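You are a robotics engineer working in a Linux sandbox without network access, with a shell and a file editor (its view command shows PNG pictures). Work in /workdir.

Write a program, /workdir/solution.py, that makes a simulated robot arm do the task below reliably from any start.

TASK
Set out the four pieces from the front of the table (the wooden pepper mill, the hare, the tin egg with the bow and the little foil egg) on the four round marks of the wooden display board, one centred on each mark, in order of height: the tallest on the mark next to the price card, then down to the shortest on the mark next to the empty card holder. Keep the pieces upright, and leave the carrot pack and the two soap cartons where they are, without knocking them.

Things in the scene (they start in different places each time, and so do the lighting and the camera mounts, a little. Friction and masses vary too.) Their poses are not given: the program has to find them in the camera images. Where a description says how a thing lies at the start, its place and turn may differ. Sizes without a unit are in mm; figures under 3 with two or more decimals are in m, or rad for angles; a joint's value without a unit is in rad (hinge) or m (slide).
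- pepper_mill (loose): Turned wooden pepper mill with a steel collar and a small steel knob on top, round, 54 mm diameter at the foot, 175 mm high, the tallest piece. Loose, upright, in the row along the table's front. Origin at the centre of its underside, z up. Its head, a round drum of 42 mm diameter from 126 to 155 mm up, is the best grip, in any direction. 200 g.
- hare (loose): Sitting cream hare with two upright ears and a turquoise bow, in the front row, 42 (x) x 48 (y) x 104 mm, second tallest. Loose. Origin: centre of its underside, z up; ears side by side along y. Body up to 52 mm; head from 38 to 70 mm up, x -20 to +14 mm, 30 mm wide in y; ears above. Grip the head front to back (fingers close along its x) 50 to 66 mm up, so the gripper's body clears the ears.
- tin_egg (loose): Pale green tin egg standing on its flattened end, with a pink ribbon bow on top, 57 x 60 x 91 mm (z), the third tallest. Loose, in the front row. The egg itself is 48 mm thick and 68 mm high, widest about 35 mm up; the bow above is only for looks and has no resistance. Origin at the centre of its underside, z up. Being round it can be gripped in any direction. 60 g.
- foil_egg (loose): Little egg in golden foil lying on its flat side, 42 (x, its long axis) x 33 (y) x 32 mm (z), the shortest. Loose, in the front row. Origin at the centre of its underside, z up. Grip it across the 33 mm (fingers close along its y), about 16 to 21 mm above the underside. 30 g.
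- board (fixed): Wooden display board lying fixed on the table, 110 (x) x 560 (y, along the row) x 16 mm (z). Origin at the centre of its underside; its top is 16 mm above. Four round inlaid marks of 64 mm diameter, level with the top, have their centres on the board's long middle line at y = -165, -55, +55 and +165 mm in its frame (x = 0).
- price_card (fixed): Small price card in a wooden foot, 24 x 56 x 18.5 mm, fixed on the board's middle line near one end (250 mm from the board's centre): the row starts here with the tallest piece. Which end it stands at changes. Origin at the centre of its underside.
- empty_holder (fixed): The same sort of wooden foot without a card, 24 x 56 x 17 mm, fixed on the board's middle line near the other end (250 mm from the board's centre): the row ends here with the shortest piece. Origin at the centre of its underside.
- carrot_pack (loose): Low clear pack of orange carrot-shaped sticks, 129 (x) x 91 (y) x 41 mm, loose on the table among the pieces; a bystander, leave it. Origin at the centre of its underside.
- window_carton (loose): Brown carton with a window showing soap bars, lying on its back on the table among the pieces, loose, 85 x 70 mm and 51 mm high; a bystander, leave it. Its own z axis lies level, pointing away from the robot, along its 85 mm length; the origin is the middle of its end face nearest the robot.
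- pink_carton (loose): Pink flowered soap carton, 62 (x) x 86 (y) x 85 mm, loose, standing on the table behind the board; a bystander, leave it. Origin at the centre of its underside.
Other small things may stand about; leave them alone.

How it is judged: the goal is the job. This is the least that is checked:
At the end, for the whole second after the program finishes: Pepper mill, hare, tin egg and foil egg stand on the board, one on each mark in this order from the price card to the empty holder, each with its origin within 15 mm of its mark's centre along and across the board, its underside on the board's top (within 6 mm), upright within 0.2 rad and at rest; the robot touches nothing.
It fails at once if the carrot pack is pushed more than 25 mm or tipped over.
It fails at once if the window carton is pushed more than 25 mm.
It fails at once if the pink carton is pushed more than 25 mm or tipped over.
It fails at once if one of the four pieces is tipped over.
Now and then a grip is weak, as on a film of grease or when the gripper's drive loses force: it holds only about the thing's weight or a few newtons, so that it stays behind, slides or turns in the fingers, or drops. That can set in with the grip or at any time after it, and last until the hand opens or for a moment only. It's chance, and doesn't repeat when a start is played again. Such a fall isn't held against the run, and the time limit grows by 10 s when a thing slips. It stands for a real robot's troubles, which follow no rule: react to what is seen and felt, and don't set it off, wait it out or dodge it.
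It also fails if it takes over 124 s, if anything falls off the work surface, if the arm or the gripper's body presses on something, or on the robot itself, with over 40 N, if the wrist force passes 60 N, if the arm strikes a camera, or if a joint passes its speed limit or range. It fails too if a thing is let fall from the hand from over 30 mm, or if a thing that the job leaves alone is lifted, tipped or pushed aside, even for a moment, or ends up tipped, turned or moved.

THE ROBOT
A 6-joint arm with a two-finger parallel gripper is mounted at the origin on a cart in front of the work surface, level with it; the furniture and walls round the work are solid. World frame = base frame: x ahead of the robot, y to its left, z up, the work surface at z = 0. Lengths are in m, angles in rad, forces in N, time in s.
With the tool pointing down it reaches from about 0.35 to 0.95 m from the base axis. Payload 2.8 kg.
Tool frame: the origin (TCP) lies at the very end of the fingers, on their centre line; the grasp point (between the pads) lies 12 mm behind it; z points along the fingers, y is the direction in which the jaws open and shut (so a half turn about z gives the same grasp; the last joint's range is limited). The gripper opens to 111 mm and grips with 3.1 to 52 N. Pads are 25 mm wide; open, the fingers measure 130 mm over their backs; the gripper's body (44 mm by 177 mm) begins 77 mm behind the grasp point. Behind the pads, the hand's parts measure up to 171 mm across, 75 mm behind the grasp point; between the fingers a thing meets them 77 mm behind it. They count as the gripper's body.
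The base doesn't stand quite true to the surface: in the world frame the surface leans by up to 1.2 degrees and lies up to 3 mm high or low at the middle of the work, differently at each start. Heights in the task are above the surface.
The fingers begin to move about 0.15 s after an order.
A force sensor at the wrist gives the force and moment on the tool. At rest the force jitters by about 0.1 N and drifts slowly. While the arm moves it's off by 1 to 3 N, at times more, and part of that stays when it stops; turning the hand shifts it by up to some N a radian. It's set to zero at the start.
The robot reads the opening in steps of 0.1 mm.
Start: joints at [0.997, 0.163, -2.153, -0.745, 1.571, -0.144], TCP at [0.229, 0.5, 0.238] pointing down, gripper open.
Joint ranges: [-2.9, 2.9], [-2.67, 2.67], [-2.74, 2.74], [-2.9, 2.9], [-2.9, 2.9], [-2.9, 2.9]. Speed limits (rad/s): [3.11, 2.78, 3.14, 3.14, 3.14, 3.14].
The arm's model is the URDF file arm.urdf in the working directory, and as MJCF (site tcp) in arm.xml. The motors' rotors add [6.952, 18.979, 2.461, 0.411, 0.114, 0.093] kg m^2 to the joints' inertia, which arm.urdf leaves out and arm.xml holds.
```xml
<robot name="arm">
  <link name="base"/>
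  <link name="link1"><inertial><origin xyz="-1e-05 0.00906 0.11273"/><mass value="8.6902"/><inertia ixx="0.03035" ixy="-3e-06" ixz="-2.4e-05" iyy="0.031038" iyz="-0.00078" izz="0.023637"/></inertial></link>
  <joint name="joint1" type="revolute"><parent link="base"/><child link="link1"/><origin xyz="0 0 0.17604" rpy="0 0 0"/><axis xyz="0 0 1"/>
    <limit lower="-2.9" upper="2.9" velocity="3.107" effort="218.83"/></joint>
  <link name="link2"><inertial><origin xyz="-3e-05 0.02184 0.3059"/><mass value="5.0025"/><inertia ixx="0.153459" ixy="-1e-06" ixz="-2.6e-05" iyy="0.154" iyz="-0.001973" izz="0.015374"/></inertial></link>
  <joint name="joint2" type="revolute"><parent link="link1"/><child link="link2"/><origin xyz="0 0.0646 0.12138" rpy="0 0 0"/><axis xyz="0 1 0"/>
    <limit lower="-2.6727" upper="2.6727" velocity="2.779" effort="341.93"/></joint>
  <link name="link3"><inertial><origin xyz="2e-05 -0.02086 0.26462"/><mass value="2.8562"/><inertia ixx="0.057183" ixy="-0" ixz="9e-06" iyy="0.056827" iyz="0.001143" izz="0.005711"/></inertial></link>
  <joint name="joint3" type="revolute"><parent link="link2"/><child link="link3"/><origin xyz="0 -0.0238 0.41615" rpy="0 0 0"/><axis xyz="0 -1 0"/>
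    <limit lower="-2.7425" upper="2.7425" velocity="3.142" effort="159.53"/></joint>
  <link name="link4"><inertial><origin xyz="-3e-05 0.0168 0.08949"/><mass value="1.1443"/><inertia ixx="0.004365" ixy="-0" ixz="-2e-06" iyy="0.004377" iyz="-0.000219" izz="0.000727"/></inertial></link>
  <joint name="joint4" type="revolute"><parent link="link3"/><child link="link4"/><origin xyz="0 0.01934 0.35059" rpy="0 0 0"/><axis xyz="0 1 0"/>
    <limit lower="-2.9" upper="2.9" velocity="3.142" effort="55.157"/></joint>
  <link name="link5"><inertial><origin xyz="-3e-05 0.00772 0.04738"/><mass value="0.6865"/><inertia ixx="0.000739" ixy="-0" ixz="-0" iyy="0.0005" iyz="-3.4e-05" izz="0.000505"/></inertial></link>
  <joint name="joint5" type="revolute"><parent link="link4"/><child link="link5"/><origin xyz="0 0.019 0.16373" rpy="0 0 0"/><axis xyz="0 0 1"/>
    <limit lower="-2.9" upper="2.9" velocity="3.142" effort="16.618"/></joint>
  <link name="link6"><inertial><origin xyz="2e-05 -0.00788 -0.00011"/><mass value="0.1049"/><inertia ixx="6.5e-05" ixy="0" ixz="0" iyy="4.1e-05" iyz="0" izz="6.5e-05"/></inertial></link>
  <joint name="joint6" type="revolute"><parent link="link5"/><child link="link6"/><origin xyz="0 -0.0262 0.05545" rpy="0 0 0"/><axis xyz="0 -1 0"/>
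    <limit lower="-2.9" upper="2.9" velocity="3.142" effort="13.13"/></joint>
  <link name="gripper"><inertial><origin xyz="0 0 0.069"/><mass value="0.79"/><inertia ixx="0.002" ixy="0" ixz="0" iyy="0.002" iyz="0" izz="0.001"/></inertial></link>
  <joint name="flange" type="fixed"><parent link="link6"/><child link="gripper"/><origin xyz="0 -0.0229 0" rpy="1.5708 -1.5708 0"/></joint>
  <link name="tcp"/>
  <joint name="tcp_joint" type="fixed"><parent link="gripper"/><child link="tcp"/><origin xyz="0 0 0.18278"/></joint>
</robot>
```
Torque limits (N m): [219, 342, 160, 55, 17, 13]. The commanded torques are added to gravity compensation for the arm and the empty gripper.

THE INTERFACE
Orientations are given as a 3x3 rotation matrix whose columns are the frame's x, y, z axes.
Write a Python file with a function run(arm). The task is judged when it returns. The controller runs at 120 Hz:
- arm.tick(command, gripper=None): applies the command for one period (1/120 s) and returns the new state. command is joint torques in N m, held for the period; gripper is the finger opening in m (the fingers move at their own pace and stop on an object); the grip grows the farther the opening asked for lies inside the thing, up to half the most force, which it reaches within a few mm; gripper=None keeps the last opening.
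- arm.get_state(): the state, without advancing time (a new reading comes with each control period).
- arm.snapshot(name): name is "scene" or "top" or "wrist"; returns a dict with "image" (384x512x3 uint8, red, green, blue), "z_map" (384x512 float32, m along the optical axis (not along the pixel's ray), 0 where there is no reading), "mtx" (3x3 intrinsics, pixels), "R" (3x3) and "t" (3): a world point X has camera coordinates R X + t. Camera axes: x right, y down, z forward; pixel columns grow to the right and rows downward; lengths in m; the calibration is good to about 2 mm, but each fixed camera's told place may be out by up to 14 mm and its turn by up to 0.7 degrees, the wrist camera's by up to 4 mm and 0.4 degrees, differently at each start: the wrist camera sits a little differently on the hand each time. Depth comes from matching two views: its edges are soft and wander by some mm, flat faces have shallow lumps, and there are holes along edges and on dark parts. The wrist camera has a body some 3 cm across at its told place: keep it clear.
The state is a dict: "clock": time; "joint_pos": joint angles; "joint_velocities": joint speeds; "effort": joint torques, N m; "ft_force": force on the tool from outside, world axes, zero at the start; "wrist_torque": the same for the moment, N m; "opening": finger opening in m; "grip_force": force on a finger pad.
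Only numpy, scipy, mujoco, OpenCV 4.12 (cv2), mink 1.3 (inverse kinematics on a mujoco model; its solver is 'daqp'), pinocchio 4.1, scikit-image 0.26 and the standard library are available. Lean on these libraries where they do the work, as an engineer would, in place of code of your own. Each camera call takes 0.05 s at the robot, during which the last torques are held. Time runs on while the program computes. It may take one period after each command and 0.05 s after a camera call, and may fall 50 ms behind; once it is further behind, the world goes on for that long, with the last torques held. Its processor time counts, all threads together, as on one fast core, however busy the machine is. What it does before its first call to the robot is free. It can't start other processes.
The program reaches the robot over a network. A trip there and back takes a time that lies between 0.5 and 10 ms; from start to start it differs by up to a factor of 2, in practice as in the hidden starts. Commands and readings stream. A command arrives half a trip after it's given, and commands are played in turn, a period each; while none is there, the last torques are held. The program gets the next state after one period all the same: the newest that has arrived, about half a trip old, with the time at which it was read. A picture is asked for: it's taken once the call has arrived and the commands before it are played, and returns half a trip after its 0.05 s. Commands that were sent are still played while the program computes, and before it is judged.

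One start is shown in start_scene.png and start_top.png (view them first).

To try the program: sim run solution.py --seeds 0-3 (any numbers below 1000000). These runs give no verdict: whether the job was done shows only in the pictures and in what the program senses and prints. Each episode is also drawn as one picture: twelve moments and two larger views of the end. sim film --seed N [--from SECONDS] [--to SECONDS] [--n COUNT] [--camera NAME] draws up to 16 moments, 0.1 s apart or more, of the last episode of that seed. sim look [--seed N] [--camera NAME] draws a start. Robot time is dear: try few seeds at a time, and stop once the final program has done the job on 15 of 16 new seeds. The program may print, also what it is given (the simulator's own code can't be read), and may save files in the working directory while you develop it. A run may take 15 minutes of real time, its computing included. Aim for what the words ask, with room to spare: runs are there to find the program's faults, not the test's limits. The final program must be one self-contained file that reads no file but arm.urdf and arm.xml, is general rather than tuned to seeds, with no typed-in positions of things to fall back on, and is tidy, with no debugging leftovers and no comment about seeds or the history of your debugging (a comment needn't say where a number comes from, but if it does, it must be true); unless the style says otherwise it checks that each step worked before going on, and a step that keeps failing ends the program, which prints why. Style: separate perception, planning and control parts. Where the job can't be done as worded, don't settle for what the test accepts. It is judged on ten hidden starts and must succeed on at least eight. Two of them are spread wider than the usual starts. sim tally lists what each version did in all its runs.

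View /workdir/start_scene.png

View /workdir/start_top.png

```bash
cd /workdir; ls -la; cat arm.xml; sim --help; nproc; python -V
```

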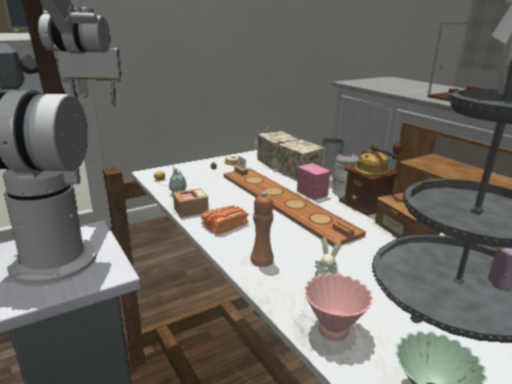

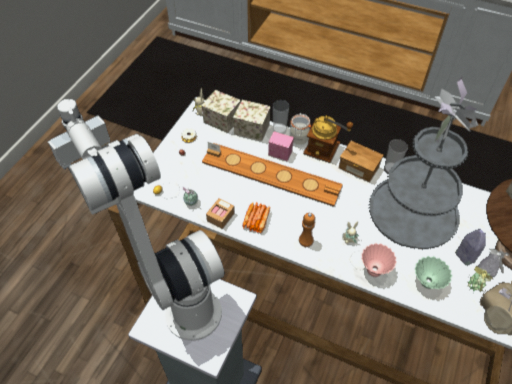

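```text
total 576
drwxr-xr-x  3 agent agent   4096 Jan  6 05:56 .
drwxr-xr-x 23 root  root    4096 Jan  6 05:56 ..
-rw-r--r--  1 agent agent   3052 Jan  1  1970 arm.urdf
-rw-r--r--  1 agent agent   2086 Jan  1  1970 arm.xml
drwxr-xr-x  2 agent agent   4096 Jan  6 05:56 pics
-rw-r--r--  1 agent agent 257250 Jan  1  1970 start_scene.png
-rw-r--r--  1 agent agent 309988 Jan  1  1970 start_top.png
<mujoco model="arm">
  <compiler angle="radian" eulerseq="XYZ"/>
  <worldbody>
    <body name="link1" pos="0 0 0.17604" euler="0 0 0">
      <joint name="joint1" axis="0 0 1" range="-2.9 2.9" armature="6.95"/>
      <inertial pos="-1e-05 0.00906 0.11273" mass="8.6902" fullinertia="0.03035 0.031038 0.023637 -3e-06 -2.4e-05 -0.00078"/>
      <body name="link2" pos="0 0.0646 0.12138" euler="0 0 0">
        <joint name="joint2" axis="0 1 0" range="-2.6727 2.6727" armature="19"/>
        <inertial pos="-3e-05 0.02184 0.3059" mass="5.0025" fullinertia="0.153459 0.154 0.015374 -1e-06 -2.6e-05 -0.001973"/>
        <body name="link3" pos="0 -0.0238 0.41615" euler="0 0 0">
          <joint name="joint3" axis="0 -1 0" range="-2.7425 2.7425" armature="2.46"/>
          <inertial pos="2e-05 -0.02086 0.26462" mass="2.8562" fullinertia="0.057183 0.056827 0.005711 -0 9e-06 0.001143"/>
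          <body name="link4" pos="0 0.01934 0.35059" euler="0 0 0">
            <joint name="joint4" axis="0 1 0" range="-2.9 2.9" armature="0.411"/>
            <inertial pos="-3e-05 0.0168 0.08949" mass="1.1443" fullinertia="0.004365 0.004377 0.000727 -0 -2e-06 -0.000219"/>
            <body name="link5" pos="0 0.019 0.16373" euler="0 0 0">
              <joint name="joint5" axis="0 0 1" range="-2.9 2.9" armature="0.114"/>
              <inertial pos="-3e-05 0.00772 0.04738" mass="0.6865" fullinertia="0.000739 0.0005 0.000505 -0 -0 -3.4e-05"/>
              <body name="link6" pos="0 -0.0262 0.05545" euler="0 0 0">
                <joint name="joint6" axis="0 -1 0" range="-2.9 2.9" armature="0.0932"/>
                <inertial pos="2e-05 -0.00788 -0.00011" mass="0.1049" fullinertia="6.5e-05 4.1e-05 6.5e-05 0 0 0"/>
                <body name="gripper" pos="0 -0.0229 0" euler="1.5708 -1.5708 0">
                  <inertial pos="0 0 0.069" mass="0.79" diaginertia="0.002 0.002 0.001"/>
                  <site name="tcp" pos="0 0 0.18278"/>
                </body>
              </body>
            </body>
          </body>
        </body>
      </body>
    </body>
  </worldbody>
</mujoco>usage: sim [-h] {run,look,film,tally} ...

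positional arguments:
  {run,look,film,tally}

options:
  -h, --help            show this help message and exit
4
Python 3.13.15
```

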